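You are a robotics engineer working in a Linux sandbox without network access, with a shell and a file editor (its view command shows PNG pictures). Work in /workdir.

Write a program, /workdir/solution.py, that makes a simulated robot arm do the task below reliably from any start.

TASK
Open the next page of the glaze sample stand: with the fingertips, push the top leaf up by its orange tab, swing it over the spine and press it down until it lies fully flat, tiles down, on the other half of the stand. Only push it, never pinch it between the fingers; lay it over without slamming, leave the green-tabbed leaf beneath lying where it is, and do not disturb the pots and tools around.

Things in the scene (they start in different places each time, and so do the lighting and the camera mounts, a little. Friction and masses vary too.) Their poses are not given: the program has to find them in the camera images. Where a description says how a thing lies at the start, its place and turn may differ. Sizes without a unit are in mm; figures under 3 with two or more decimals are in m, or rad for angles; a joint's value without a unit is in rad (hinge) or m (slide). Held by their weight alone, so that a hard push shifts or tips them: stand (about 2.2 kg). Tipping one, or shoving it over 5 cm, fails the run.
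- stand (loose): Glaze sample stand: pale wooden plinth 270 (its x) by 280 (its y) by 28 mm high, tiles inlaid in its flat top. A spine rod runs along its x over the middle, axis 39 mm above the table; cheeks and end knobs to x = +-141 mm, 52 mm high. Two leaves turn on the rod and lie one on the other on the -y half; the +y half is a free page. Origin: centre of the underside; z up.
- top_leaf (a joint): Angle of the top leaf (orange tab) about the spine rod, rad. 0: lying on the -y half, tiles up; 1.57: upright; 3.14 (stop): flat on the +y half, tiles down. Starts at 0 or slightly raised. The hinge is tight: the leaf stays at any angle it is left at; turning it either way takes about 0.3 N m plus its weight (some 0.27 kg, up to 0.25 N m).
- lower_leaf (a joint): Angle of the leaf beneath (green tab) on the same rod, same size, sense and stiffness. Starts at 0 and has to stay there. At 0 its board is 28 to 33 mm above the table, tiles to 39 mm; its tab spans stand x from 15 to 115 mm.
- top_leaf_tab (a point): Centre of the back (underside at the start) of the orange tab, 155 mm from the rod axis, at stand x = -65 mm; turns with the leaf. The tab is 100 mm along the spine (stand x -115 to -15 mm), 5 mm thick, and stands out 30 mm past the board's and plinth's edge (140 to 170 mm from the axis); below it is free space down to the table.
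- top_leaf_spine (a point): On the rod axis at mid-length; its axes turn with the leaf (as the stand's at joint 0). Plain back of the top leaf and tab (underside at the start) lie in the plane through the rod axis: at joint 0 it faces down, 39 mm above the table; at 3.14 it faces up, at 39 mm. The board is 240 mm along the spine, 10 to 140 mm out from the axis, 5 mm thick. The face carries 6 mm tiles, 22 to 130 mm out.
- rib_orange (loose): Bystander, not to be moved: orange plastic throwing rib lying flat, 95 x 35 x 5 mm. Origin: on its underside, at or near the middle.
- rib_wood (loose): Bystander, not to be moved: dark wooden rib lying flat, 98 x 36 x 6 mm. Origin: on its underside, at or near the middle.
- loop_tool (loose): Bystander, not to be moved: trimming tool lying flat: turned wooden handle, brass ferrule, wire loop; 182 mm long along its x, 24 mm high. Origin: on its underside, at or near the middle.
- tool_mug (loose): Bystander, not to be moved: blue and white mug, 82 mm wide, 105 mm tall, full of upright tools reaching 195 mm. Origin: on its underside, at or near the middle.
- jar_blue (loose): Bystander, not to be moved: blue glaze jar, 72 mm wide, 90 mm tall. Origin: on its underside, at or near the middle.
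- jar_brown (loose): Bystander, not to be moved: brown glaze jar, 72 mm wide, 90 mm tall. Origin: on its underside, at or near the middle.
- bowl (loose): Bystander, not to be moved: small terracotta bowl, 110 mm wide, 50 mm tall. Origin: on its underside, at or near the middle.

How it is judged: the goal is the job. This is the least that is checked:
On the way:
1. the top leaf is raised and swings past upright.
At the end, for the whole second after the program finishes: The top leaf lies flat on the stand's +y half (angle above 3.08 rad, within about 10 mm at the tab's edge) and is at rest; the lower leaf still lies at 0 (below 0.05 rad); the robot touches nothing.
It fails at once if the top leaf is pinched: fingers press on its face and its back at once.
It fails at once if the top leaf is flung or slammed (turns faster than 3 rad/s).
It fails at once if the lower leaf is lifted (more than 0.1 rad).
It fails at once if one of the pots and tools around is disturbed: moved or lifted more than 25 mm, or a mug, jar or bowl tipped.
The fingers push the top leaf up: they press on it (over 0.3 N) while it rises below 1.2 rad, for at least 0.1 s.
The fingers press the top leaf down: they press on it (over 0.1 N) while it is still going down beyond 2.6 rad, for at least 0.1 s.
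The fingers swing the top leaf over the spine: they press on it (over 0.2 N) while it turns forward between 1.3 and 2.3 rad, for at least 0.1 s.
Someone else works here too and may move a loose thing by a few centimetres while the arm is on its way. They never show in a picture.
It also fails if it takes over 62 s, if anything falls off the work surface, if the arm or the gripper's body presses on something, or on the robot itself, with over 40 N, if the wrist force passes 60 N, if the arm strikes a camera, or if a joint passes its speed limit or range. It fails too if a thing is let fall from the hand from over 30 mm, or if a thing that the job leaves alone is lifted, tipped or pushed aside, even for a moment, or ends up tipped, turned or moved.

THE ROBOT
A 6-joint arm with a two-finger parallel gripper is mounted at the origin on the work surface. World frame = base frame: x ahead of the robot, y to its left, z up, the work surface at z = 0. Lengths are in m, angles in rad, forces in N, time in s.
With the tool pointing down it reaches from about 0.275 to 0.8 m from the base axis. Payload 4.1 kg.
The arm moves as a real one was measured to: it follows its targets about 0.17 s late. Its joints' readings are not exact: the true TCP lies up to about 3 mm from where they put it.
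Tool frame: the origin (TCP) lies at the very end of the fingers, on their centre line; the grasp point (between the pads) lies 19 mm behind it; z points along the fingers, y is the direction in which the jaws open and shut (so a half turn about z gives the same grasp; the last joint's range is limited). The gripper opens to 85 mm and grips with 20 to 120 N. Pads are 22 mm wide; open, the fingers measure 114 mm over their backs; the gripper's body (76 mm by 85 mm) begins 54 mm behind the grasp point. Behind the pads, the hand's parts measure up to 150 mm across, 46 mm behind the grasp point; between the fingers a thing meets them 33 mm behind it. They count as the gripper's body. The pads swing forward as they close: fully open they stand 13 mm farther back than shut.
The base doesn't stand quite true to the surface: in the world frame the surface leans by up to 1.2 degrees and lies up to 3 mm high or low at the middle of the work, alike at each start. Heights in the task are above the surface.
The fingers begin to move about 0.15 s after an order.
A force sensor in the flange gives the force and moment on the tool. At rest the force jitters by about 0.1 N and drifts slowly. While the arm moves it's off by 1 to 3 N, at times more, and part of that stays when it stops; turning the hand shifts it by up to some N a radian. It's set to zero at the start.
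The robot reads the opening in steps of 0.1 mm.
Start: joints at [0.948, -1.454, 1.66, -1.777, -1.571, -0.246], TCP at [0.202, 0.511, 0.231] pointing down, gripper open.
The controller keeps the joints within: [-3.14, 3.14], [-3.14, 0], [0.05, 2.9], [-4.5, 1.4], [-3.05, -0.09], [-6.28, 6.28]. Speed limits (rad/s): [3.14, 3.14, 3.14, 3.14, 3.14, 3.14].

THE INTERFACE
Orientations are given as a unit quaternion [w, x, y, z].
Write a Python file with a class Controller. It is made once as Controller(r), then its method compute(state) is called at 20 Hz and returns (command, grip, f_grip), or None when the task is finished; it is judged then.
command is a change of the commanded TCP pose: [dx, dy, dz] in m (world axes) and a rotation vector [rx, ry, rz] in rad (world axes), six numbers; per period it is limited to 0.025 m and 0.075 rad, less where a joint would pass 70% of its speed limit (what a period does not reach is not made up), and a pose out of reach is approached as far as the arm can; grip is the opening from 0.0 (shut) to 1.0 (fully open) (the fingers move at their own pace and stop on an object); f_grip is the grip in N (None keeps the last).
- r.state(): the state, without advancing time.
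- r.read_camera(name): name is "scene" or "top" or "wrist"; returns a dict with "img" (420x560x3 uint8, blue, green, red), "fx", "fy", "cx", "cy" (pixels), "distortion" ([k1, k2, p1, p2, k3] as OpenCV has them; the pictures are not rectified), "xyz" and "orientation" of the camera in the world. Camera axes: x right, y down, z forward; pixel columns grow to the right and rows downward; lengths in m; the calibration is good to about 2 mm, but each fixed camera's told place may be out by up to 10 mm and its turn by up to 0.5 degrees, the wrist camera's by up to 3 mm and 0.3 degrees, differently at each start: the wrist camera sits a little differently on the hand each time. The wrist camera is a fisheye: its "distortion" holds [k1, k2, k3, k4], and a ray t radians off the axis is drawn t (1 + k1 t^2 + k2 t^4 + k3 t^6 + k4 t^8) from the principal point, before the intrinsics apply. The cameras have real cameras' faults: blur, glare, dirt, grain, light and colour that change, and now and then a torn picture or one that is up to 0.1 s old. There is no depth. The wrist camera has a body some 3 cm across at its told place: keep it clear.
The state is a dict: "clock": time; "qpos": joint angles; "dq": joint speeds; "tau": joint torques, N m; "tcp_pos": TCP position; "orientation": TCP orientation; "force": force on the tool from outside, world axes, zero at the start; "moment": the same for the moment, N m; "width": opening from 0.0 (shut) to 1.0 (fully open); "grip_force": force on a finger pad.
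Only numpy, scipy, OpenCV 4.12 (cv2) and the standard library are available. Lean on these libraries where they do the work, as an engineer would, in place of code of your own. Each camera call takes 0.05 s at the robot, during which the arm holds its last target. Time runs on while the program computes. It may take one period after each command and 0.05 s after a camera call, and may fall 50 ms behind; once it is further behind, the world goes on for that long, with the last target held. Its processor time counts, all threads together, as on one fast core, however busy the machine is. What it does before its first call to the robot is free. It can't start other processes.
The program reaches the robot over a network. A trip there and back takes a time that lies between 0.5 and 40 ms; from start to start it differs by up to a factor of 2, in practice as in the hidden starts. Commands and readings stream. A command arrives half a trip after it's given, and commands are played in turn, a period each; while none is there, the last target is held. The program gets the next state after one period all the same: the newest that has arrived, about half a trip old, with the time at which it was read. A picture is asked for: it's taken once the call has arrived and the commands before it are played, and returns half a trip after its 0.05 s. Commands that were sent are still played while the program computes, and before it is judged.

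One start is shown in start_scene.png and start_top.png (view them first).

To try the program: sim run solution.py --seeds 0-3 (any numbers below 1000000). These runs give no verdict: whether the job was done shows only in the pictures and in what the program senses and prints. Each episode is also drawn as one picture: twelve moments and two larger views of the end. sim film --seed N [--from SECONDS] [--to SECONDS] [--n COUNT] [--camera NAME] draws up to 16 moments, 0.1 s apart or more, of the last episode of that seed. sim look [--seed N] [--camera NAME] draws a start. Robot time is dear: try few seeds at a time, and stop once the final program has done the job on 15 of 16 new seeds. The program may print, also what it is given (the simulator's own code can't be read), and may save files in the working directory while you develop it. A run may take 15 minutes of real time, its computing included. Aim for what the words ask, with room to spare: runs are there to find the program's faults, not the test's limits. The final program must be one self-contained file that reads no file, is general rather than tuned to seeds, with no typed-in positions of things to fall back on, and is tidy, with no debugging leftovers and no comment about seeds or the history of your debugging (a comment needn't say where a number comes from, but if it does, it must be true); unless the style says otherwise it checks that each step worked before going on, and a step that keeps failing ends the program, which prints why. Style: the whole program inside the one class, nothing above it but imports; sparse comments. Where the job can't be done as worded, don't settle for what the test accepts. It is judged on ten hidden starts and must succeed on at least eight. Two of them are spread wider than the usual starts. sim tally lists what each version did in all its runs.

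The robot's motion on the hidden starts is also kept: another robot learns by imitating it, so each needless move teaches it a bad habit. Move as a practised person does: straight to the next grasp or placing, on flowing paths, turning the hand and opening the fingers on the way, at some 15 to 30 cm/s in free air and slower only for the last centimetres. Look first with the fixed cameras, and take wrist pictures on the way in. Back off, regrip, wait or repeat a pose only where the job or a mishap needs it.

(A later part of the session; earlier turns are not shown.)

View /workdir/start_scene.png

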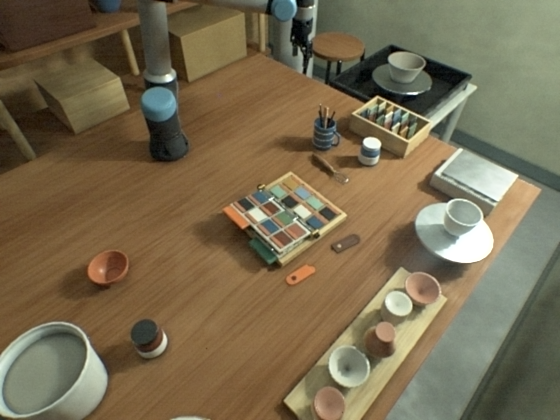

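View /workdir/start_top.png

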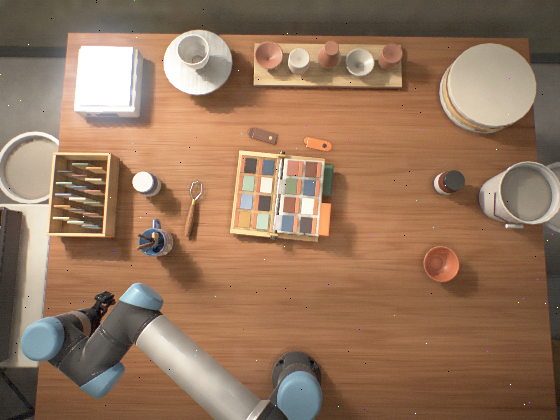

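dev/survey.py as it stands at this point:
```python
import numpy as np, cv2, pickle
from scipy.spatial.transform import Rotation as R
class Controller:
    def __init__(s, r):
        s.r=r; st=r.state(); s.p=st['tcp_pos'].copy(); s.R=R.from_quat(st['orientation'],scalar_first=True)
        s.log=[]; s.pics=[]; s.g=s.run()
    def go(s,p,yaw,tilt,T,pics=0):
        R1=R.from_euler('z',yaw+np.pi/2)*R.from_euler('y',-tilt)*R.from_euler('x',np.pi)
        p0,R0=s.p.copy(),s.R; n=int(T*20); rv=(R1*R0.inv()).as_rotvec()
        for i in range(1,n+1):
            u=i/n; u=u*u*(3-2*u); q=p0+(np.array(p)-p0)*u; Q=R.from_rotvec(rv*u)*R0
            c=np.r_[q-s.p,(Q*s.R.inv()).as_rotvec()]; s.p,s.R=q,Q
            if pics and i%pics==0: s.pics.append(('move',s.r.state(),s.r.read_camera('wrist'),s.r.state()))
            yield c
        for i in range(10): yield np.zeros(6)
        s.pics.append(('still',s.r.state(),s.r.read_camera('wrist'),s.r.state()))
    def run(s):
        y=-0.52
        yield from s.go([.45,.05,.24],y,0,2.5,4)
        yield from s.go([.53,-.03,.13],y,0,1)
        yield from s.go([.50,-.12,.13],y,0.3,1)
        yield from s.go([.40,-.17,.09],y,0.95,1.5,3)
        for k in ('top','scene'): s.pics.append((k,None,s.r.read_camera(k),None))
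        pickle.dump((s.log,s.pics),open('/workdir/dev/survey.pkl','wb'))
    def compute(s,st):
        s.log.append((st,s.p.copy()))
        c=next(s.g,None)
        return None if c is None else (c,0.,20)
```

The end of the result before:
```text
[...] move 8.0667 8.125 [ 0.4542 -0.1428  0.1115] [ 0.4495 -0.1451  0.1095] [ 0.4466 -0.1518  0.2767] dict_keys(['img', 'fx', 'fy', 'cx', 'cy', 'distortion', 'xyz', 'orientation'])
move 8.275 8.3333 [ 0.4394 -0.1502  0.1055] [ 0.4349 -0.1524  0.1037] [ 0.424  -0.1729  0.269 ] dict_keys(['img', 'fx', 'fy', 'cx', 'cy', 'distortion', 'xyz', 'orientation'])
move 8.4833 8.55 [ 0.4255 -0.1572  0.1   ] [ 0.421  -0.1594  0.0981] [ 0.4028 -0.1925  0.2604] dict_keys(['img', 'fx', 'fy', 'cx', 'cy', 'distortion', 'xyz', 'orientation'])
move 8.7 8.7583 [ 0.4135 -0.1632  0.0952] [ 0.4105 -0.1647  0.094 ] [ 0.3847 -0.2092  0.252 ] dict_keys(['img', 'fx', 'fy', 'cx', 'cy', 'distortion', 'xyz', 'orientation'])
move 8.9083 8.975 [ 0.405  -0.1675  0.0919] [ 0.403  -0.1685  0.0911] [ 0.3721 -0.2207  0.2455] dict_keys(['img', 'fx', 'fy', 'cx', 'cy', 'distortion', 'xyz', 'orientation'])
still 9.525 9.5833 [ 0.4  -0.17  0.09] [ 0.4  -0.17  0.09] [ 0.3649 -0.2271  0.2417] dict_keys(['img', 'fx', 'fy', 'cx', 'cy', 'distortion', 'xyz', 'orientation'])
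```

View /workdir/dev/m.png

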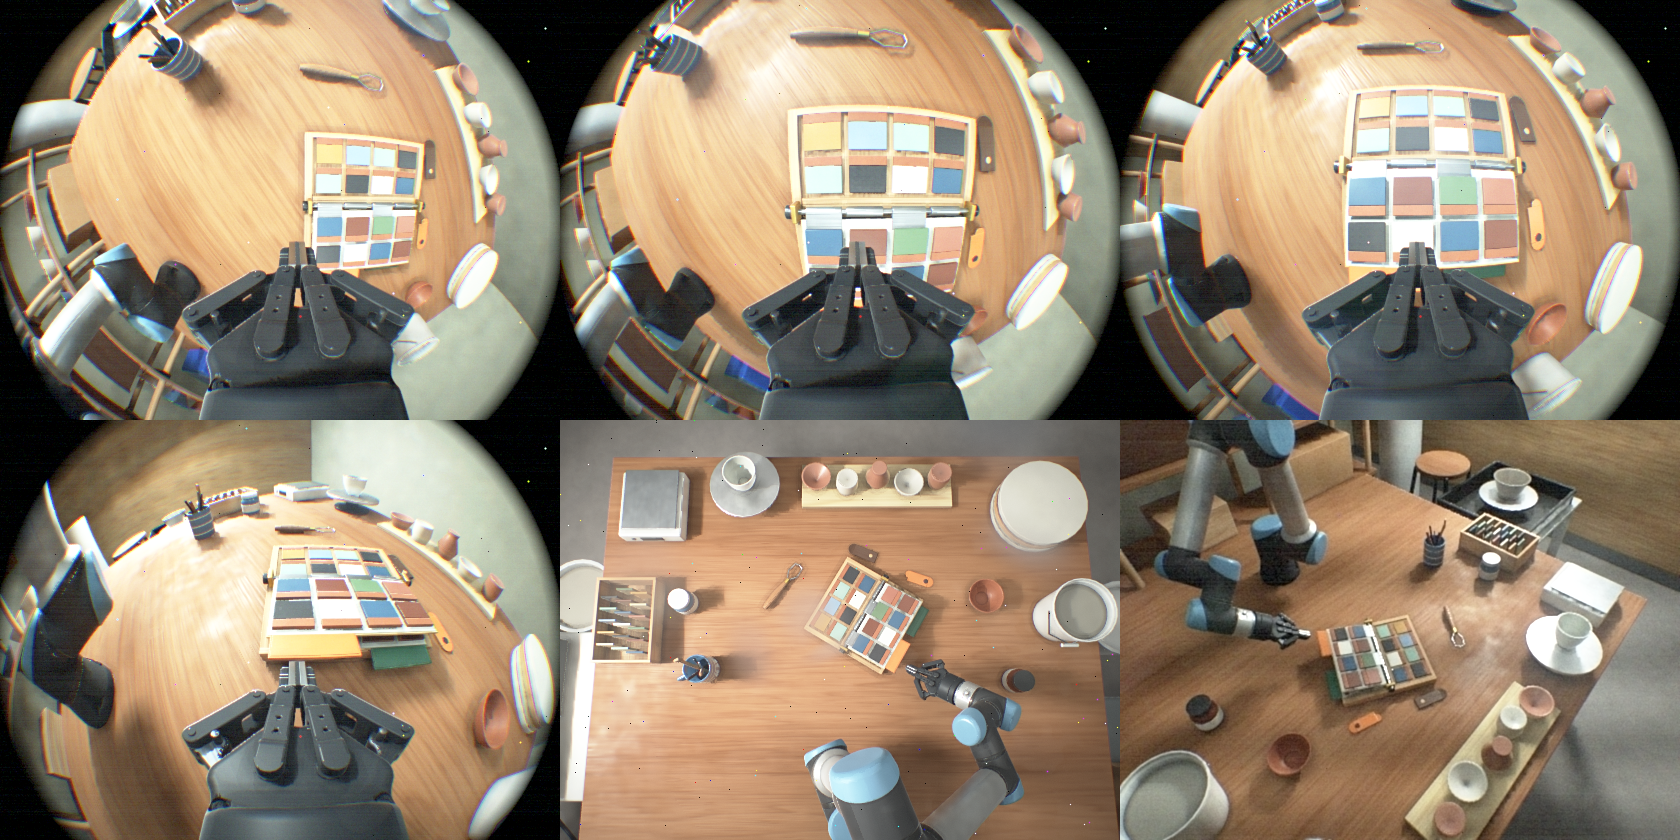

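```bash
cd /workdir; cat > dev/rect.py <<'E'
import pickle,cv2,numpy as np
from scipy.spatial.transform import Rotation as R
from scipy.optimize import least_squares
l,p=pickle.load(open('dev/survey.pkl','rb'))
C=[x[2] for x in p if x[0]=='still']
def proj(c,P):
    Q=R.from_quat(c['orientation'],scalar_first=True).inv().apply(P-c['xyz'])
    r=np.hypot(Q[:,0],Q[:,1]);t=np.arctan2(r,Q[:,2]);k=c['distortion']
    d=t*(1+k[0]*t**2+k[1]*t**4+k[2]*t**6+k[3]*t**8)/r
    return np.c_[c['fx']*Q[:,0]*d+c['cx'],c['fy']*Q[:,1]*d+c['cy']]
def W(q,P): return R.from_euler('z',q[3]).apply(P)+q[:3]
# rough plinth corner clicks
obs=[(0,[-.135,.14,.028],[305,132]),(0,[.135,.14,.028],[425,142]),(1,[-.135,.14,.028],[788-560,109]),(1,[.135,.14,.028],[977-560,117]),(2,[-.135,.14,.028],[1351-1120,88]),(2,[.135,.14,.028],[1506-1120,93]),(3,[-.135,-.14,.028],[260,656-420])]
s=least_squares(lambda q:np.concatenate([proj(C[i],W(q,np.array([P])))[0]-u for i,P,u in obs]),[.55,0,0,-.5]);print(s.x,s.fun.round(1))
out=[]
for ci,z,th in((1,.028,0),(2,.05,0.1)):
    xs=np.arange(-.16,.16,.0004);ys=np.arange(.19,-.19,-.0004);X,Y=np.meshgrid(xs,ys)
    P=np.c_[X.ravel(),Y.ravel(),np.full(X.size,z-.039)];P=R.from_euler('x',-th).apply(P)+[0,0,.039]
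    m=proj(C[ci],W(s.x,P)).reshape(*X.shape,2).astype('f4')
    im=cv2.remap(C[ci]['img'],m,None,cv2.INTER_CUBIC)
    for v in range(-140,141,20):
        cv2.putText(im,str(v),(int((v+160)*2.5)-10,12),0,.35,(0,0,0));cv2.line(im,(int((v+160)*2.5),15),(int((v+160)*2.5),30),(0,0,0))
    for v in range(-180,181,20):
        cv2.putText(im,str(v),(0,int((190-v)*2.5)),0,.35,(0,0,0));cv2.line(im,(25,int((190-v)*2.5)),(40,int((190-v)*2.5)),(0,0,0))
    out.append(im)
cv2.imwrite('dev/m.png',np.hstack(out))
E
python3 dev/rect.py
```

View /workdir/dev/m.png

```text
[ 0.57389165 -0.05149724  0.00212594 -0.50611573] [ 0.1  1.1 -1.5  3.  -0.4 -0.  -1.6  1.3 -0.4  0.6 -0.9 -0.2  2.4 -3.9]
```

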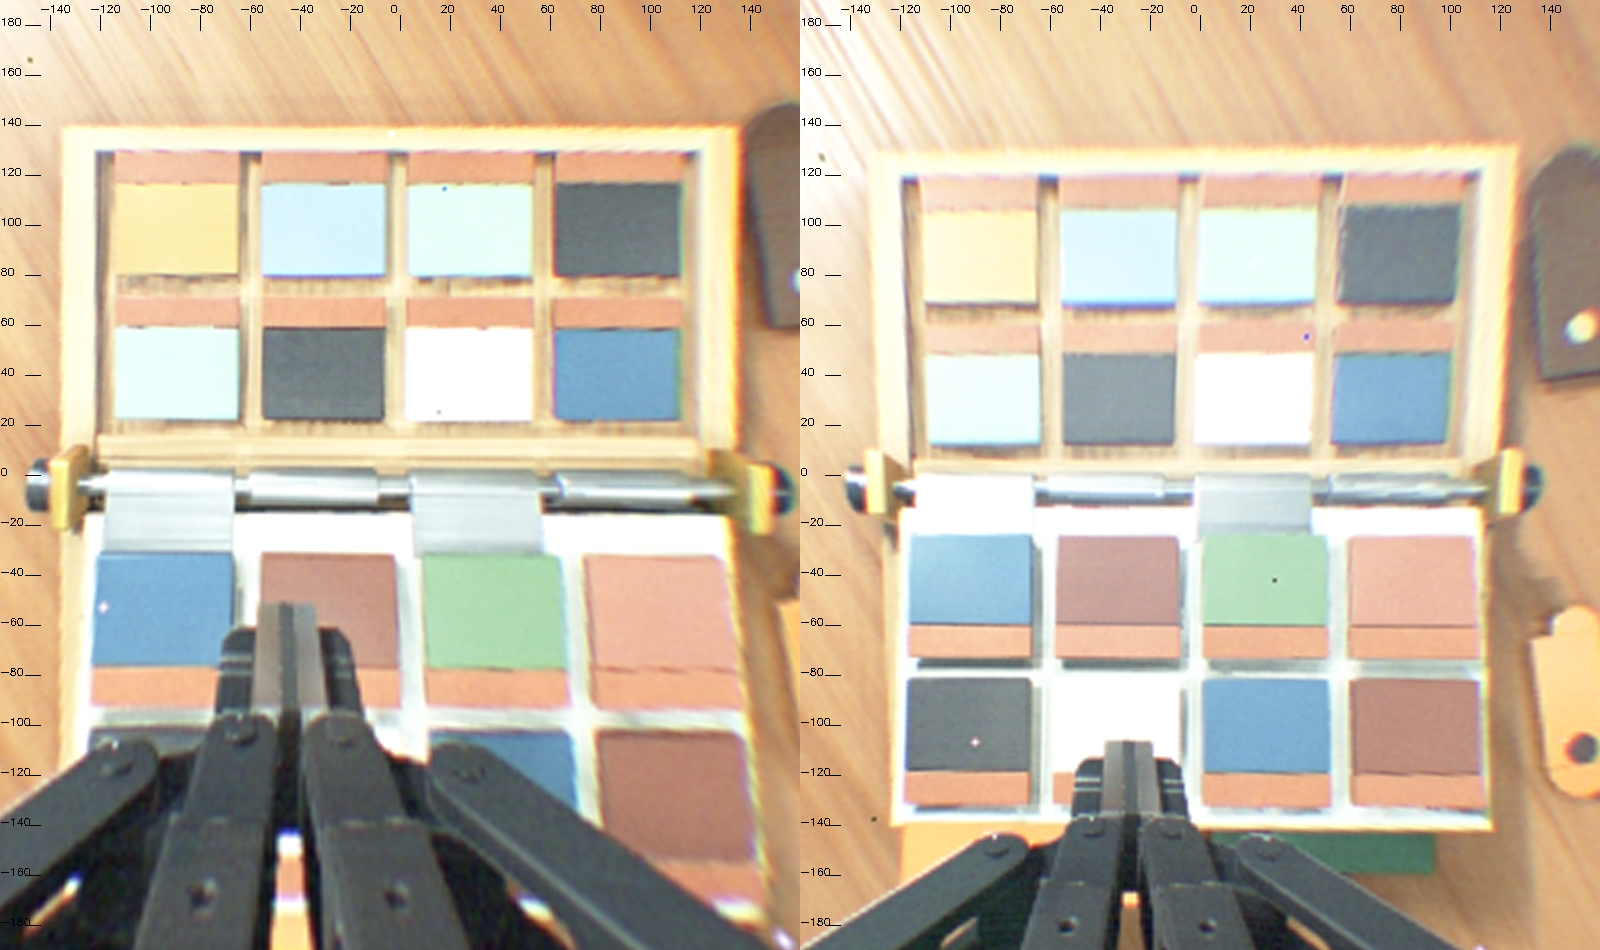

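```bash
cd /workdir; for i in $(seq 10 39); do f=$(sim look --seed $i --camera top | awk '{print $2}'); cp $f dev/top_$i.png; done; for i in 1 2 3 4 5 6 7 8; do cp pics/look_$i.png dev/top_$((i+1)).png; done
python3 - <<'E'
import cv2,numpy as np,pickle
ims=[cv2.imread(f'dev/top_{i}.png')[90:330,90:490] for i in range(10,40)]
cv2.imwrite('dev/m.png',np.vstack([np.hstack(ims[i:i+5]) for i in range(0,30,5)]))
z=cv2.imread('dev/z.png')
for n,pts in dict(p_out=[(312,460),(360,380),(408,300),(457,222)],p_in=[(392,508),(440,428),(487,348),(533,268)],l_in=[(503,568),(552,484),(600,403),(648,322)],l_out=[(588,615),(635,530),(682,448),(730,368)],misc=[(580,500),(690,630),(790,460),(250,490),(610,305),(440,520)]).items():
    print(n,[z[y-3:y+4,x-3:x+4].mean((0,1)).round().astype(int).tolist() for x,y in pts])
E
```

View /workdir/dev/m.png

```text
p_out [[162, 202, 233], [229, 218, 202], [229, 240, 219], [103, 102, 101]]
p_in [[229, 241, 220], [114, 114, 114], [252, 254, 254], [168, 143, 113]]
l_in [[182, 158, 130], [104, 121, 172], [148, 182, 158], [134, 155, 221]]
l_out [[114, 113, 113], [252, 254, 254], [177, 151, 117], [106, 122, 171]]
misc [[116, 142, 203], [125, 194, 253], [96, 112, 89], [183, 217, 241], [253, 255, 255], [164, 199, 232]]
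```

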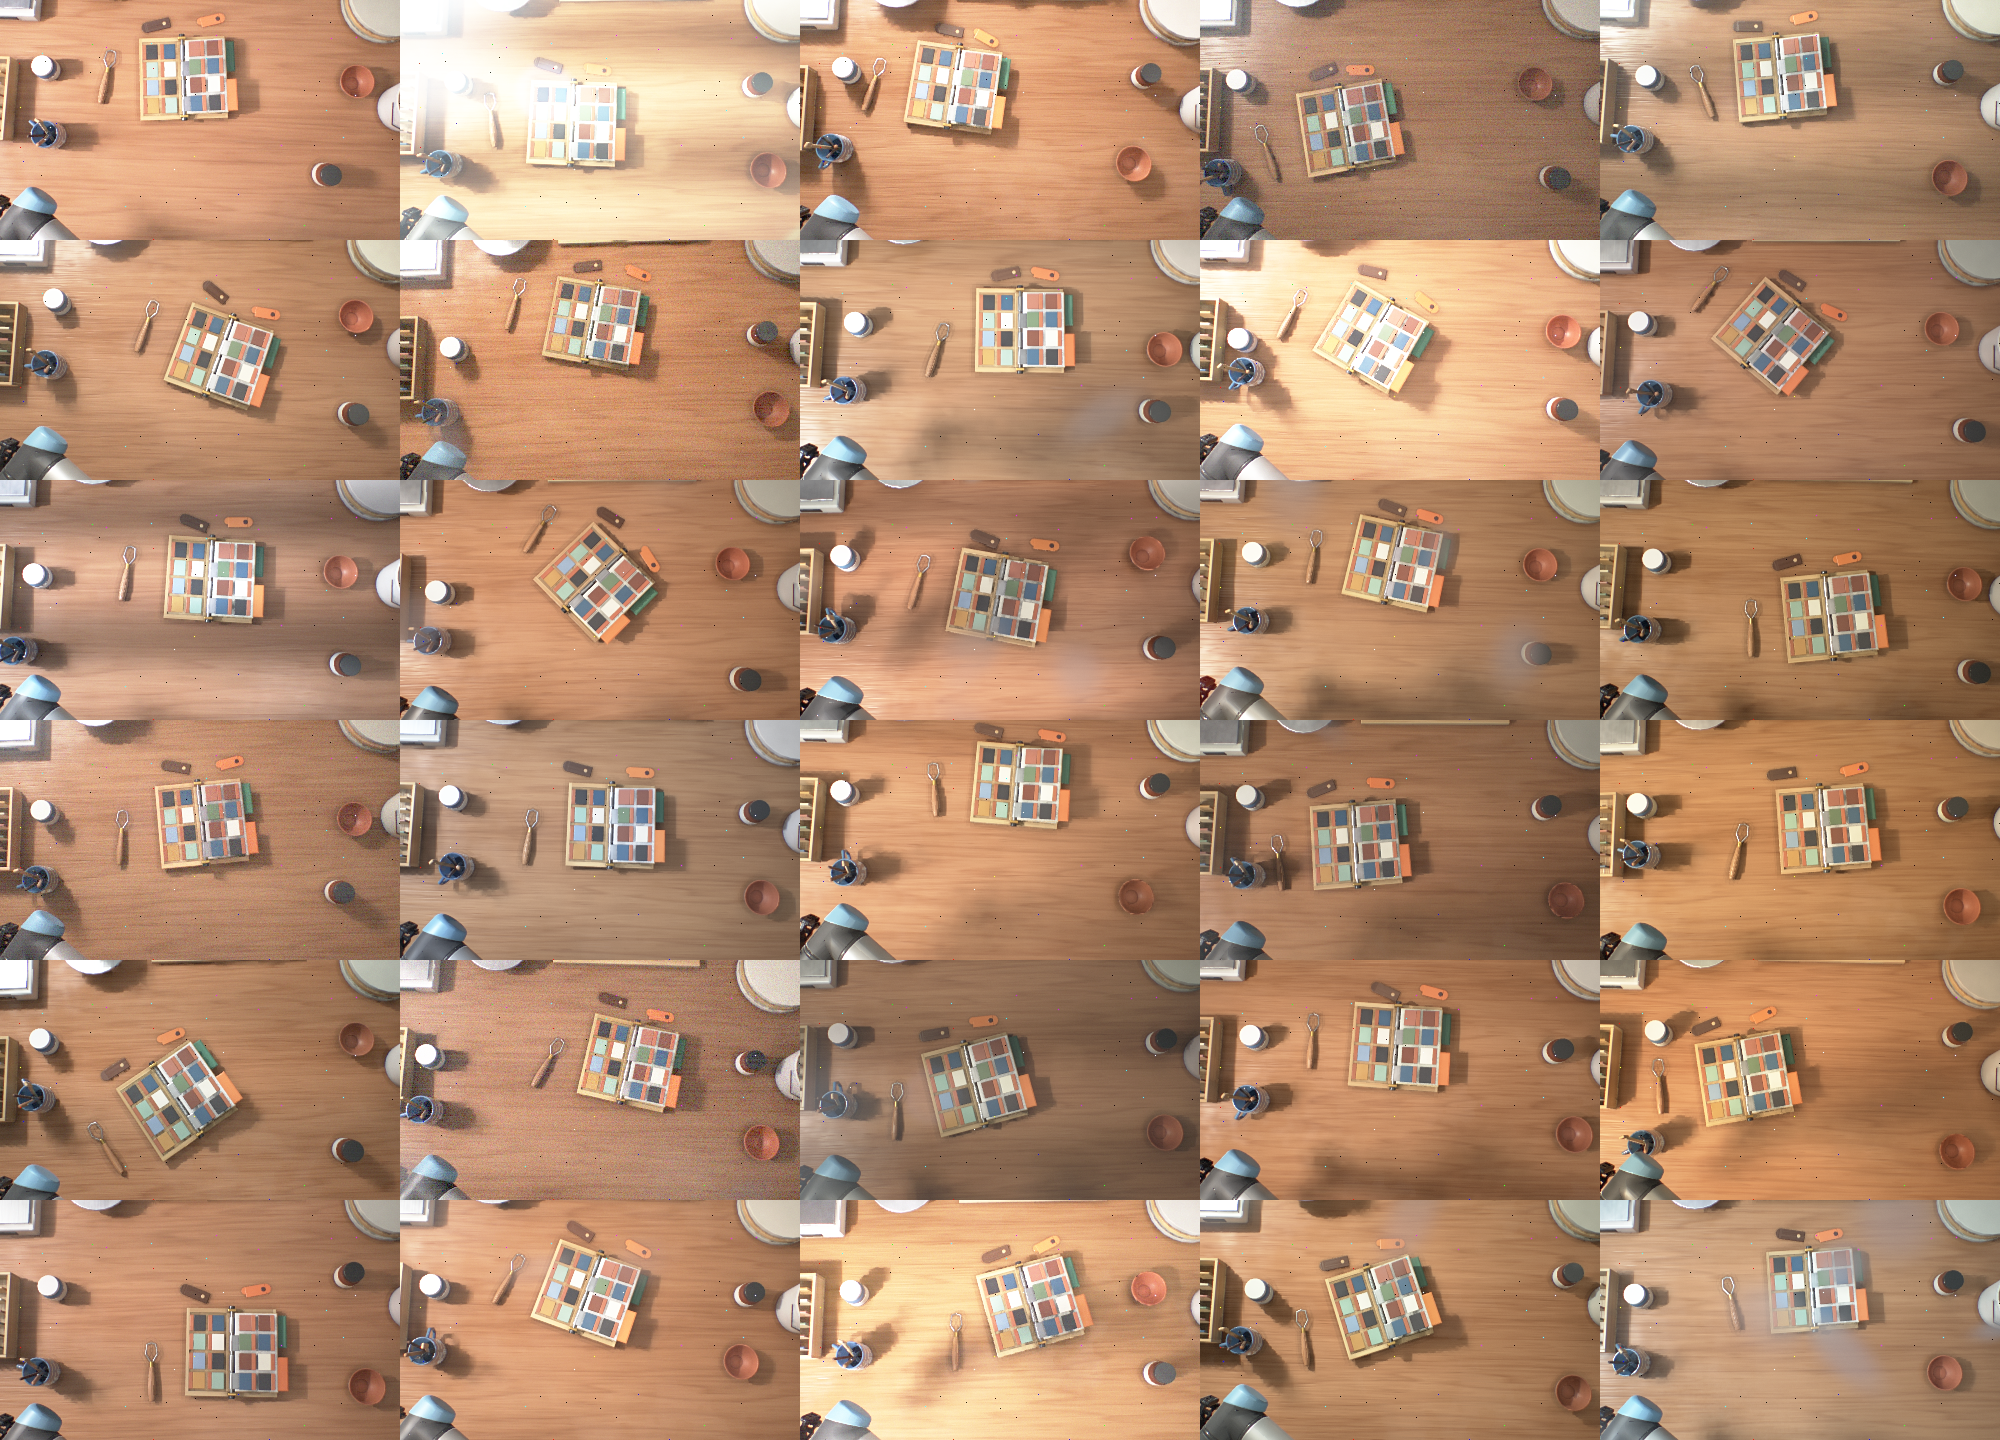

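```bash
cd /workdir; cat > solution.py <<'E'
import cv2
import numpy as np
from scipy.interpolate import BPoly
from scipy.optimize import least_squares
from scipy.spatial.transform import Rotation, Slerp


class Controller:
    """Turns the top leaf with the shut fingertips: scoop under the tab, swing over, press flat.

    A stand pose is [x, y, z, lean about x, lean about y, yaw, angle of the top leaf].
    """

    PERIOD = 0.05
    AXIS_Z, PLINTH_Z, TILE_TOP = 0.039, 0.028, 0.011
    TAB_X, TAB_EDGE = -0.065, 0.170
    HALF_PAD = 0.011
    TILT_IN, TILT_OUT = np.radians(45), np.radians(20)
    FREE_SPEED, SWING_RATE, PRESS_RATE = 0.28, 1.2, 0.08
    PRESS_FORCE, BLOCKED_FORCE = 4.0, 25.0

    # Each half is pictured in (along the spine, out from the spine), in metres.
    PAGE_CORNER, PAGE_SIZE = np.array([-0.120, 0.012]), np.array([0.240, 0.128])
    TILES = [np.array([x, r]) for r in (0.047, 0.105) for x in (-0.088, -0.0293, 0.0293, 0.088)]
    GLAZES = {
        "plinth": [(215, 232, 205), (85, 85, 85), (245, 250, 250), (165, 130, 90),
                   (125, 190, 228), (228, 208, 185), (215, 232, 205), (85, 85, 85)],
        "leaf": [(165, 130, 90), (95, 110, 160), (130, 175, 140), (130, 150, 215),
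                 (85, 85, 85), (245, 250, 250), (165, 130, 90), (95, 110, 160)],
    }
    BOARDS = {"plinth": (150, 190, 222), "leaf": (225, 232, 235)}
    BARE_CLAY = (115, 150, 215)

    def __init__(self, r):
        cv2.setNumThreads(1)
        self.pages = {(half, res): self.draw_page(half, res)
                      for half in self.GLAZES for res in (0.002, 0.004, 0.008)}
        self.r = r
        self.state = r.state()
        self.pos = np.array(self.state["tcp_pos"])
        self.rot = self.rotation(self.state["orientation"])
        self.stand = None
        self.job = self.run()

    def compute(self, state):
        self.state = state
        target = next(self.job, None)
        if target is None:
            return None
        step = self.limit(target[0] - self.pos, 0.024)
        turn = self.limit((target[1] * self.rot.inv()).as_rotvec(), 0.07)
        self.pos = self.pos + step
        self.rot = Rotation.from_rotvec(turn) * self.rot
        return np.r_[step, turn], 0.0, 20.0

    # ---- the job ----

    def run(self):
        for _ in range(3):
            if not self.find_stand():
                print("Stopped: the fixed cameras do not show the stand.")
                return
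            fault = (yield from self.approach()) or (yield from self.swing())
            if not fault:
                yield from self.move_by([0, 0, 0.05], 0.6)
                print("Done: the leaf is pressed flat.")
                return
            print(f"Backing off: {fault}.")
            yield from self.move_by(self.rot.apply([0, 0, -0.09]), 0.9)
            if self.stand[6] > 0.7:
                print("Stopped: the leaf is too far over to start again.")
                return
        print("Stopped: three tries at the tab failed.")

    def approach(self):
        """One curve over the stand and in under the tab, corrected by wrist pictures on the way."""
        start, start_rot = self.pos, self.rot
        grid = np.linspace(0, 1, 200)
        fits, goal, seen = [], self.stand, -np.inf
        u = speed = waited = 0.0
        tick = 0
        while u < 1:
            if np.linalg.norm(self.state["force"]) > self.BLOCKED_FORCE / 2:
                return "the hand met something on its way to the tab"
            self.stand = self.stand + 0.3 * (goal - self.stand)
            end, end_rot = self.hand_pose(self.entry_angle())
            out = self.frame(self.stand)[:, 1] * -1
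            above = np.r_[(end + 0.08 * out)[:2], start[2]]
            knots = [start, (start + above) / 2 + [0, 0, 0.02], above, end + 0.07 * out + [0, 0, 0.01], end]
            curve = BPoly(np.array(knots)[:, None], [0, 1])
            length = np.r_[0, np.linalg.norm(np.diff(curve(grid), axis=0), axis=1).cumsum()]
            gone = np.interp(u, grid, length)
            left = length[-1] - gone

            dt = self.PERIOD
            if 0.02 < left < 0.45 and tick % 4 == 0:
                dt *= 1.8
                fit = self.locate(self.picture("wrist"), goal)
                if fit is not None:
                    fits, seen = fits[-2:] + [fit], self.state["clock"]
                    goal = np.median(fits, axis=0) if len(fits) == 3 else fit
            tick += 1

            speed = min(speed + 0.6 * dt, self.FREE_SPEED, 0.03 + 1.8 * left)
            sure = (len(fits) > 1 and self.state["clock"] - seen < 0.7
                    and max(self.tab_gap(self.stand, fit) for fit in fits[-2:]) < 0.005)
            if not sure and left > 0.04:
                speed = min(speed, 3 * max(left - 0.06, 0))
                waited += dt * (left < 0.07)
                if waited > 3:
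                    return "the wrist camera gives no steady view of the stand"
            u = np.interp(gone + speed * dt, length, grid)
            turned = self.ease(min((gone + speed * dt) / (0.92 * length[-1]), 1))
            yield curve(u), Slerp([0, 1], Rotation.concatenate([start_rot, end_rot]))(turned)

    def swing(self):
        """Carry the leaf round its rod, then creep until the wrist feels it lie on the plinth."""
        rest, angle = self.stand[6], self.entry_angle()
        rate, looks, forces = 0.0, [rest + 0.42, rest + 0.62], []
        while angle < np.pi + 0.08:
            force = np.array(self.state["force"])
            if np.linalg.norm(force) > self.BLOCKED_FORCE:
                return "the leaf is blocked"
            dt = self.PERIOD
            if looks and angle > looks[0]:
                dt *= 1.8
                fit = self.locate(self.picture("wrist"), self.stand)
                if fit is not None and fit[6] < rest + 0.06:
                    self.stand = fit
                    return "the leaf did not rise with the fingers"
                looks = looks[1:] if fit is None else []
            forces.append(force[2])
            if angle > np.pi - 0.08 and force[2] - np.median(forces[-14:-3]) > self.PRESS_FORCE:
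                return None
            to_go = max(np.pi - 0.04 - angle, 0)
            rate = min(rate + 1.6 * dt, self.SWING_RATE, self.PRESS_RATE + min(4 * to_go, np.sqrt(3 * to_go)))
            angle += rate * dt
            self.stand[6] = max(rest, angle)
            yield self.hand_pose(angle)
        return "the leaf was not felt to land"

    def move_by(self, offset, duration):
        start, steps = self.pos, round(duration / self.PERIOD)
        for i in range(1, steps + 5):
            yield start + np.multiply(offset, self.ease(min(i / steps, 1))), self.rot

    # ---- geometry ----

    def entry_angle(self):
        return max(self.stand[6] - 0.06, -0.025)

    def hand_pose(self, angle):
        """TCP pose that holds the leaf at this angle.

        At first the tab's edge rides on the side of the fingers; later their tips push on its back.
        """
        tilt = self.TILT_IN + (self.TILT_OUT - self.TILT_IN) * self.ease(np.clip((angle - 1) / (np.pi - 1), 0, 1))
        overlap = np.interp(angle, [0, 0.8, 2.0], [0.019, 0.016, 0.020])
        lean = angle + tilt
        out = self.TAB_EDGE - overlap * np.sin(min(lean, np.pi / 2)) + self.HALF_PAD * np.cos(lean)
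        lift = -overlap * max(np.cos(lean), 0) - self.HALF_PAD * abs(np.sin(lean))
        pos = self.leaf_point(self.stand, angle, self.TAB_X, out, lift)
        s, c = np.sin(tilt), np.cos(tilt)
        return pos, Rotation.from_matrix(self.frame(self.stand) @ [[0, 1, 0], [c, 0, s], [s, 0, -c]])

    def leaf_point(self, pose, angle, x, out, lift):
        s, c = np.sin(angle), np.cos(angle)
        return pose[:3] + self.frame(pose) @ [x, lift * s - out * c, self.AXIS_Z + out * s + lift * c]

    def tab_gap(self, a, b):
        tabs = [self.leaf_point(pose, pose[6], self.TAB_X, self.TAB_EDGE, 0) for pose in (a, b)]
        return np.linalg.norm(tabs[0] - tabs[1])

    def plane(self, pose, half):
        """Matrix that takes (along, out, 1) on a half's tile faces to the world."""
        s, c = np.sin(pose[6]), np.cos(pose[6])
        if half == "plinth":
            local = [[1, 0, 0], [0, 1, 0], [0, 0, self.PLINTH_Z]]
        else:
            local = [[1, 0, 0], [0, -c, self.TILE_TOP * s], [0, s, self.AXIS_Z + self.TILE_TOP * c]]
        return self.frame(pose) @ local + np.outer(pose[:3], [0, 0, 1])

    @staticmethod
    def frame(pose):
        return cv2.Rodrigues(np.r_[pose[3:5], 0])[0] @ cv2.Rodrigues(np.r_[0, 0, pose[5]])[0]

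    @staticmethod
    def rotation(quaternion):
        return Rotation.from_quat(np.roll(quaternion, -1))

    @staticmethod
    def limit(vector, size):
        return vector * size / max(np.linalg.norm(vector), size)

    @staticmethod
    def ease(u):
        return u * u * (3 - 2 * u)

    # ---- vision ----

    def find_stand(self):
        """Search the fixed cameras' pictures; the slanted view tells best how far the leaf is raised."""
        for name in ("top", "scene") * 3:
            cam = self.picture(name)
            axis = cam["axes"][:, 2]
            in_view = np.r_[cam["xyz"] - axis * cam["xyz"][2] / axis[2], np.zeros(4)]
            guess = self.search(cam, in_view, np.radians(np.arange(-72, 73, 6)), 0.4, 0.008)
            self.stand = self.locate(cam, guess)
            if self.stand is not None:
                slanted = self.locate(self.picture("scene"), self.stand) if name == "top" else None
                if slanted is not None:
                    self.stand[6] = slanted[6]
                return True
        return False

    def picture(self, name):
        cam = dict(self.r.read_camera(name))
        cam["xyz"] = np.array(cam["xyz"])
        cam["axes"] = self.rotation(cam["orientation"]).as_matrix()
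        cam["lens"] = cv2.fisheye if name == "wrist" else cv2
        cam["K"] = np.array([[cam["fx"], 0, cam["cx"]], [0, cam["fy"], cam["cy"]], [0, 0, 1]])
        cam["img"] = cv2.cvtColor(cv2.medianBlur(cam["img"], 3), cv2.COLOR_BGR2BGRA)
        if name == "wrist":
            # Alpha 0 marks the wedge of the picture that the shut gripper fills.
            wedge = np.array([[297, 228], [130, 335], [130, 420], [464, 420], [464, 335]])
            cv2.fillConvexPoly(cam["img"], wedge, (128, 128, 128, 0))
        return cam

    def locate(self, cam, guess):
        """The stand's pose from one picture, or None if too few tiles agree."""
        pose = self.search(cam, guess, (-0.12, -0.06, 0, 0.06, 0.12), 0.072, 0.004)
        trials = [np.r_[pose[:6], angle] for angle in np.arange(0, 0.9, 0.05)]
        pose = max(trials, key=lambda trial: self.likeness(cam, trial, "leaf", 0.004, 0.004).max())
        for _ in range(2):
            tiles = self.match_tiles(cam, pose)
            if len(tiles) < 6:
                return None
            pose, misses = self.fit_pose(cam, pose, tiles)
        halves = [half for (half, _, _), miss in zip(tiles, misses) if miss < 0.0025]
        if len(halves) < max(6, 0.7 * len(tiles)):
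            return None
        if halves.count("leaf") < 2:
            pose[6] = guess[6]
        return pose

    def search(self, cam, guess, turns, reach, res):
        best, found = -np.inf, None
        for turn in turns:
            pose = guess + [0, 0, 0, 0, 0, turn, 0]
            score = self.likeness(cam, pose, "plinth", reach, res) + self.likeness(cam, pose, "leaf", reach, res)[::-1]
            _, peak, _, at = cv2.minMaxLoc(score)
            if peak > best:
                pose[:3] += self.frame(pose)[:, :2] @ (np.array(at) * res - reach)
                best, found = peak, pose
        return found

    def likeness(self, cam, pose, half, reach, res):
        view = self.rectify(cam, pose, half, reach, res)
        return cv2.matchTemplate(view[..., :3], self.pages[half, res], cv2.TM_CCOEFF_NORMED)

    def rectify(self, cam, pose, half, margin, res):
        x, y = self.PAGE_CORNER - margin + res / 2
        to_world = self.plane(pose, half) @ [[res, 0, x], [0, res, y], [0, 0, 1]]
        to_camera = cam["axes"].T @ (to_world - np.outer(cam["xyz"], [0, 0, 1]))
        size = np.round((self.PAGE_SIZE + 2 * margin) / res).astype(int)
        maps = cam["lens"].initUndistortRectifyMap(cam["K"], np.array(cam["distortion"]), np.linalg.inv(to_camera),
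                                                   np.eye(3), size.tolist(), cv2.CV_32FC1)
        return cv2.remap(cam["img"], *maps, cv2.INTER_LINEAR)

    def match_tiles(self, cam, pose):
        """For each tile that shows: its half, its place there and a world point on the ray to it."""
        res, pad, side = 0.002, 5, 30
        tiles = []
        for half in self.GLAZES:
            view = self.rectify(cam, pose, half, pad * res, res)
            for centre in self.TILES:
                x, y = np.round((centre - self.PAGE_CORNER) / res - side / 2).astype(int)
                window = view[y:y + side + 2 * pad, x:x + side + 2 * pad]
                if window[pad:-pad, pad:-pad, 3].mean() < 245:
                    continue
                score = cv2.matchTemplate(window[..., :3], self.pages[half, res][y:y + side, x:x + side],
                                          cv2.TM_CCOEFF_NORMED)
                score = cv2.resize(score, None, fx=5, fy=5, interpolation=cv2.INTER_LANCZOS4)
                _, peak, _, at = cv2.minMaxLoc(score)
                shift = (np.array(at) - 2) / 5 - pad
                if peak > 0.55 and np.abs(shift).max() < pad - 0.5:
                    tiles.append((half, centre, self.plane(pose, half) @ np.r_[centre + shift * res, 1]))
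        return tiles

    def fit_pose(self, cam, start, tiles):
        halves, centres, points = map(np.array, zip(*tiles))
        centres = np.c_[centres, np.ones(len(tiles))]
        rays = points - cam["xyz"]
        rays /= np.linalg.norm(rays, axis=1, keepdims=True)

        def misses(pose):
            model = np.where((halves == "leaf")[:, None], centres @ self.plane(pose, "leaf").T,
                             centres @ self.plane(pose, "plinth").T) - cam["xyz"]
            return model - rays * np.sum(model * rays, axis=1, keepdims=True)

        def residuals(pose):
            on_table = pose[2:5] / [0.008, 0.015, 0.015]
            return np.r_[misses(pose).ravel() / 0.0007, on_table, (pose[6] - start[6]) / 0.2]

        pose = least_squares(residuals, start, loss="soft_l1", x_scale="jac", max_nfev=8, ftol=1e-3).x
        return pose, np.linalg.norm(misses(pose), axis=1)

    def draw_page(self, half, res):
        fine = 0.0005
        page = np.full((*np.round(self.PAGE_SIZE[::-1] / fine).astype(int), 3), self.BOARDS[half], np.uint8)
        for centre, glaze in zip(self.TILES, self.GLAZES[half]):
            x, y = np.round((centre - 0.025 - self.PAGE_CORNER) / fine).astype(int)
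            page[y:y + 100, x:x + 100] = self.BARE_CLAY
            page[y:y + 75, x:x + 100] = glaze
        page = cv2.GaussianBlur(page, None, 2)
        return cv2.resize(page, None, fx=fine / res, fy=fine / res, interpolation=cv2.INTER_AREA)
E
cat > dev/off.py <<'E'
import sys,pickle,time,cv2,numpy as np
sys.path.insert(0,'/workdir')
from solution import Controller
np.set_printoptions(precision=4,suppress=True,linewidth=160)
class F:
    def __init__(s,d): s.d=d
    def state(s): return s.d['state']
    def read_camera(s,n): return s.d[n]
for g in (1,0):
    d=pickle.load(open(f'dev/g{g}.pkl','rb')); c=Controller(F(d))
    t=time.process_time(); print(c.find_stand(),c.stand,time.process_time()-t)
    print(c.locate(c.picture('top'),c.stand),c.locate(c.picture('scene'),c.stand))
l,p=pickle.load(open('dev/survey.pkl','rb'))
for k,a,cam,b in p:
    if k in('move','still'):
        d['wrist']=cam; t=time.process_time(); pc=c.picture('wrist'); q=c.locate(pc,c.stand); t=time.process_time()-t
        print(k,a['tcp_pos'],q,round(t,3), None if q is None else (len(c.match_tiles(pc,q)),c.leaf_point(q,q[6],-.065,.17,0)))
        if k=='still' and q is not None:
            T=c.match_tiles(pc,q)
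            print([ (h[0],*((np.linalg.lstsq(c.plane(q,h),w,rcond=None)[0][:2]-ce)*1000).round(1).tolist()) for h,ce,w in T])
for i in range(2,40):
    d['top']=dict(d['top'],img=cv2.imread(f'dev/top_{i}.png'))
    cam=c.picture('top');g=c.search(cam,np.r_[.57,0.04,np.zeros(5)],np.radians(np.arange(-72,73,6)),.4,.008);q=c.locate(cam,g)
    print(i,g[[0,1,5]],q,None if q is None else len(c.match_tiles(cam,q)))
E
OMP_NUM_THREADS=1 OPENBLAS_NUM_THREADS=1 python3 dev/off.py
```

```text
True [ 0.5275  0.0036 -0.0088  0.0055 -0.0086  0.2901  0.0525] 0.25702128600000007
[ 0.5276  0.0036 -0.0092  0.0061 -0.0115  0.2901  0.0184] [ 0.535  -0.0088 -0.0074  0.0033 -0.0008  0.2829  0.0525]
True [ 0.5763 -0.0492  0.0042  0.0024 -0.003  -0.5485  0.2359] 0.24825688700000004
[ 0.5763 -0.0492  0.0042  0.0023 -0.0038 -0.5484  0.151 ] [ 0.5668 -0.0491  0.0088  0.0605 -0.0182 -0.542   0.2382]
move [0.2026 0.511  0.2313] [ 0.5934 -0.0458 -0.0032 -0.0293 -0.0476 -0.478   0.2359] 0.059 (7, array([ 0.456 , -0.1604,  0.0725]))
move [0.2073 0.5023 0.2314] [ 0.5884 -0.0408  0.     -0.0282 -0.0413 -0.4815  0.2359] 0.063 (7, array([ 0.451 , -0.155 ,  0.0764]))
move [0.2196 0.4796 0.2319] [ 0.5894 -0.043  -0.0012 -0.0285 -0.0414 -0.4809  0.2359] 0.059 (9, array([ 0.4521, -0.1573,  0.0751]))
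move [0.2386 0.4445 0.2326] [ 0.5873 -0.0426 -0.0006 -0.0268 -0.0376 -0.4879  0.0986] 0.059 (10, array([ 0.4486, -0.1601,  0.0531]))
move [0.2623 0.4006 0.2335] [ 0.5854 -0.0421  0.     -0.0222 -0.0349 -0.4874  0.0975] 0.059 (10, array([ 0.4468, -0.16  ,  0.0534]))
move [0.2897 0.3498 0.2345] [ 0.5854 -0.0452 -0.0025 -0.0142 -0.0379 -0.4887  0.1395] 0.06 (12, array([ 0.4467, -0.1624,  0.0565]))
move [0.3187 0.2959 0.2355] [ 0.5832 -0.0456 -0.002  -0.0143 -0.0309 -0.4919  0.136 ] 0.063 (13, array([ 0.4445, -0.1625,  0.0575]))
move [0.3482 0.2411 0.2365] [ 0.5812 -0.0466 -0.0026 -0.0088 -0.028  -0.4998  0.146 ] 0.061 (14, array([ 0.4418, -0.1625,  0.0583]))
move [0.3765 0.1882 0.2374] [ 0.5785 -0.046  -0.001  -0.0022 -0.0207 -0.5018  0.148 ] 0.061 (14, array([ 0.4393, -0.162 ,  0.0605]))
move [0.4022 0.1402 0.2383] [ 0.5777 -0.0475 -0.0016 -0.0003 -0.0263 -0.5006  0.1486] 0.061 (14, array([ 0.4383, -0.1638,  0.0589]))
move [0.4236 0.0998 0.2391] [ 0.576  -0.0479 -0.0009  0.0022 -0.019  -0.5028  0.1449] 0.062 (14, array([ 0.4368, -0.1641,  0.0598]))
move [0.4395 0.07   0.2396] [ 0.5753 -0.0488 -0.0018  0.0077 -0.0109 -0.5094  0.159 ] 0.061 (14, array([ 0.436 , -0.1641,  0.0617]))
still [0.45 0.05 0.24] [ 0.5748 -0.0496 -0.0024  0.002  -0.0105 -0.5096  0.161 ] 0.06 (14, array([ 0.4356, -0.1645,  0.0622]))
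[('p', -0.8, 0.8), ('p', 0.4, -0.4), ('p', -0.8, 0.0), ('p', 2.0, 0.4), ('p', 5.2, 0.8), ('p', -0.4, -0.0), ('p', -1.6, -0.0), ('p', 1.2, 0.8), ('l', 0.8, -0.8), ('l', -0.0, 0.4), ('l', -0.8, 0.4), ('l', -2.8, 0.4), ('l', 0.8, 0.4), ('l', -0.0, -0.4)]
still [ 0.53 -0.03  0.13] [ 0.5722 -0.0514  0.0015 -0.0096 -0.0078 -0.5109  0.2359] 0.053 (8, array([ 0.434 , -0.163 ,  0.0802]))
[('p', -0.0, -0.0), ('p', 0.4, -0.4), ('p', -0.4, 0.4), ('p', 0.4, -0.0), ('p', 0.4, -0.4), ('p', -0.8, -0.0), ('p', 0.4, 0.4), ('l', -5.6, -2.0)]
still [ 0.5  -0.12  0.13] [ 0.5703 -0.0514 -0.0008 -0.002  -0.0117 -0.516   0.1553] 0.059 (12, array([ 0.4301, -0.1652,  0.0631]))
[('p', -0.4, 0.4), ('p', -0.0, -1.6), ('p', -0.4, 0.8), ('p', 1.2, -0.4), ('p', -0.0, -0.4), ('p', -2.0, 0.4), ('p', 1.6, -0.0), ('l', 2.8, -2.4), ('l', 2.0, 4.0), ('l', 0.8, -2.0), ('l', -1.2, 0.4), ('l', -0.0, -0.0)]
move [ 0.5  -0.12  0.13] [ 0.5703 -0.0513 -0.001  -0.0028 -0.0127 -0.5152  0.1535] 0.059 (12, array([ 0.4302, -0.1653,  0.0626]))
move [ 0.4981 -0.1209  0.1292] [ 0.5704 -0.0515 -0.0005  0.0052 -0.0008 -0.5069  0.1204] 0.06 (12, array([ 0.4316, -0.1678,  0.0583]))
move [ 0.4919 -0.124   0.1267] [ 0.57   -0.0523  0.0007  0.0075  0.0019 -0.4979  0.0875] 0.058 (12, array([ 0.4321, -0.1705,  0.0539]))
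move [ 0.4816 -0.1291  0.1226] [ 0.5702 -0.0519 -0.      0.0078 -0.0004 -0.4975  0.0956] 0.06 (12, array([ 0.4323, -0.1701,  0.0542]))
move [ 0.4687 -0.1356  0.1173] [ 0.5702 -0.0509 -0.0011  0.0144 -0.0082 -0.5037  0.1378] 0.06 (13, array([ 0.4315, -0.1679,  0.0584]))
move [ 0.4542 -0.1428  0.1115] [ 0.5694 -0.0518  0.0004  0.0024 -0.0085 -0.5034  0.1286] 0.06 (11, array([ 0.4306, -0.1682,  0.0597]))
move [ 0.4394 -0.1502  0.1055] [ 0.5694 -0.051   0.0006 -0.0021 -0.0073 -0.5083  0.1272] 0.061 (12, array([ 0.4301, -0.1666,  0.0604]))
move [ 0.4255 -0.1572  0.1   ] [ 0.5695 -0.051   0.0005 -0.0029 -0.0163 -0.5115  0.1395] 0.064 (13, array([ 0.4294, -0.1658,  0.0612]))
move [ 0.4135 -0.1632  0.0952] [ 0.5691 -0.0513  0.0019 -0.0136 -0.013  -0.5119  0.1124] 0.065 (12, array([ 0.429 , -0.1659,  0.0597]))
move [ 0.405  -0.1675  0.0919] [ 0.5688 -0.0512  0.0026 -0.0167 -0.0092 -0.5148  0.1068] 0.065 (12, array([ 0.4285, -0.1653,  0.0604]))
still [ 0.4  -0.17  0.09] [ 0.5688 -0.0515  0.0029 -0.0198 -0.0103 -0.5113  0.0968] 0.063 (12, array([ 0.4287, -0.1661,  0.0592]))
[('p', -0.0, -2.0), ('p', -0.0, 0.8), ('p', -1.6, 2.0), ('p', 0.8, -0.0), ('p', -0.0, -0.4), ('p', -1.2, 0.8), ('p', 1.2, -1.6), ('l', 0.4, -7.6), ('l', -0.4, 2.4), ('l', 0.0, 0.8), ('l', 0.4, -0.4), ('l', -0.4, -1.2)]
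2 [ 0.627  -0.0303 -0.1047] [ 0.6334 -0.0352 -0.0238  0.0015 -0.0162 -0.0707  0.0914] 16
3 [ 0.5876 -0.1198  0.2094] [ 0.5903 -0.1238 -0.0143  0.0039 -0.0172  0.1757  0.013 ] 16
4 [ 0.5784 -0.0637 -0.3142] [ 0.5796 -0.0668 -0.0216 -0.0041 -0.002  -0.3213  0.1619] 16
5 [ 0.6463  0.0148 -0.4189] [ 0.6479  0.0113 -0.0071 -0.0053 -0.0008 -0.4309 -0.0018] 16
6 [ 0.6313 -0.0304 -0.3142] [ 0.6316 -0.0305 -0.0046 -0.0032 -0.0152 -0.3328  0.1892] 15
7 [ 0.49 -0.    0.  ] [ 0.4905 -0.0008 -0.0037 -0.0015 -0.0046 -0.0239  0.1108] 16
8 [0.4542 0.213  0.6283] [ 0.4571  0.2114 -0.0111  0.0228 -0.0125  0.6283  0.1496] 16
9 [ 0.5162 -0.0532  0.3142] [ 0.5211 -0.0518 -0.0247 -0.0021  0.0002  0.2838  0.0748] 15
10 [0.666 0.048 0.   ] [ 0.6676  0.0475 -0.0136 -0.0007 -0.0337  0.0197  0.1065] 16
11 [0.522 0.088 0.   ] [ 0.5232  0.0828 -0.0278 -0.0076 -0.0115 -0.0512  0.0534] 16
12 [ 0.6402  0.1396 -0.2094] [ 0.638   0.1421 -0.0099  0.0072  0.0025 -0.1552  0.0076] 16
13 [0.5026 0.1647 0.2094] [ 0.5087  0.1683 -0.0239 -0.003  -0.0198  0.1668  0.0089] 16
14 [0.6646 0.058  0.1047] [ 0.6694  0.0589 -0.0039  0.0032 -0.0244  0.0791  0.0921] 16
15 [ 0.5379 -0.0589 -0.3142] [ 0.5439 -0.0666 -0.02    0.0006  0.0019 -0.3639  0.112 ] 15
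16 [ 0.6483  0.0234 -0.2094] [ 0.6528  0.0183 -0.0205 -0.0014  0.0009 -0.1937  0.1466] 15
17 [ 0.618 -0.064  0.   ] [ 0.6244 -0.0686 -0.0027 -0.0005 -0.0327 -0.0236  0.0539] 16
18 [ 0.6089  0.0914 -0.5236] [ 0.6067  0.0866 -0.0144  0.0012 -0.0117 -0.5429  0.1808] 15
19 [ 0.6128  0.0876 -0.733 ] [ 0.6127  0.0861 -0.0168 -0.0017 -0.004  -0.7127  0.047 ] 16
20 [ 0.5943 -0.035  -0.1047] [ 0.5971 -0.0378 -0.0099 -0.0001 -0.0289 -0.0739  0.0736] 16
21 [ 0.5914  0.0162 -0.8378] [ 0.5895  0.0123 -0.0032  0.0129  0.001  -0.7997  0.0858] 16
22 [ 0.5382  0.0059 -0.2094] [ 0.5383  0.003   0.0019  0.0033 -0.0065 -0.1962  0.1395] 16
23 [ 0.6466  0.0155 -0.2094] [ 0.6523  0.0156 -0.0207 -0.0014 -0.0197 -0.2312  0.1226] 16
24 [ 0.4791 -0.0902  0.1047] [ 0.4783 -0.0936 -0.0119 -0.0007 -0.0063  0.0804  0.0905] 16
25 [ 0.583  -0.0069  0.1047] [ 0.5872 -0.011  -0.0307 -0.0002 -0.0134  0.083  -0.0214] 16
26 [ 0.57 -0.04  0.  ] [ 0.5787 -0.0408 -0.0255  0.0026 -0.0278 -0.0529  0.1476] 16
27 [ 0.712  -0.0634 -0.1047] [ 0.7117 -0.0616 -0.0167  0.0052 -0.017  -0.1002  0.1765] 16
28 [0.5114 0.1384 0.1047] [ 0.5197  0.1373 -0.0292 -0.0022 -0.0222  0.0666  0.0842] 16
29 [ 0.5578 -0.0739  0.1047] [ 0.5638 -0.0763  0.0015 -0.0018 -0.0121  0.055   0.1001] 15
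30 [0.4665 0.0736 0.6283] [ 0.4678  0.071  -0.0114  0.0007  0.0019  0.5877  0.1289] 15
31 [ 0.5825 -0.0935 -0.2094] [ 0.5881 -0.0983 -0.0292  0.0028  0.0054 -0.2404  0.1045] 16
32 [0.5209 0.0786 0.2094] [ 0.5158  0.0765 -0.0008  0.0044 -0.0128  0.241   0.1518] 15
33 [ 0.6391  0.0086 -0.1047] [ 0.6328  0.0083  0.0152 -0.0005 -0.0279 -0.0863  0.1451] 16
34 [0.5339 0.1714 0.2094] [ 0.5412  0.1742 -0.0234 -0.0017 -0.0247  0.1642  0.0952] 16
35 [ 0.426 -0.096  0.   ] [ 0.4263 -0.0996  0.0005 -0.0002 -0.0005 -0.0385  0.124 ] 15
36 [ 0.6204  0.0351 -0.4189] [ 0.6173  0.0363 -0.0004  0.002  -0.014  -0.3586  0.0892] 16
37 [ 0.5748 -0.098   0.2094] [ 0.5762 -0.0993 -0.006   0.0059 -0.0051  0.2515  0.0851] 16
38 [0.5702 0.0653 0.3142] [ 0.5757  0.0617 -0.0189  0.0046 -0.0028  0.2946  0.152 ] 16
39 [ 0.6269 -0.0425  0.1047] [ 0.6292 -0.0441 -0.0219  0.0041 -0.0068  0.0531  0.1198] 16
```

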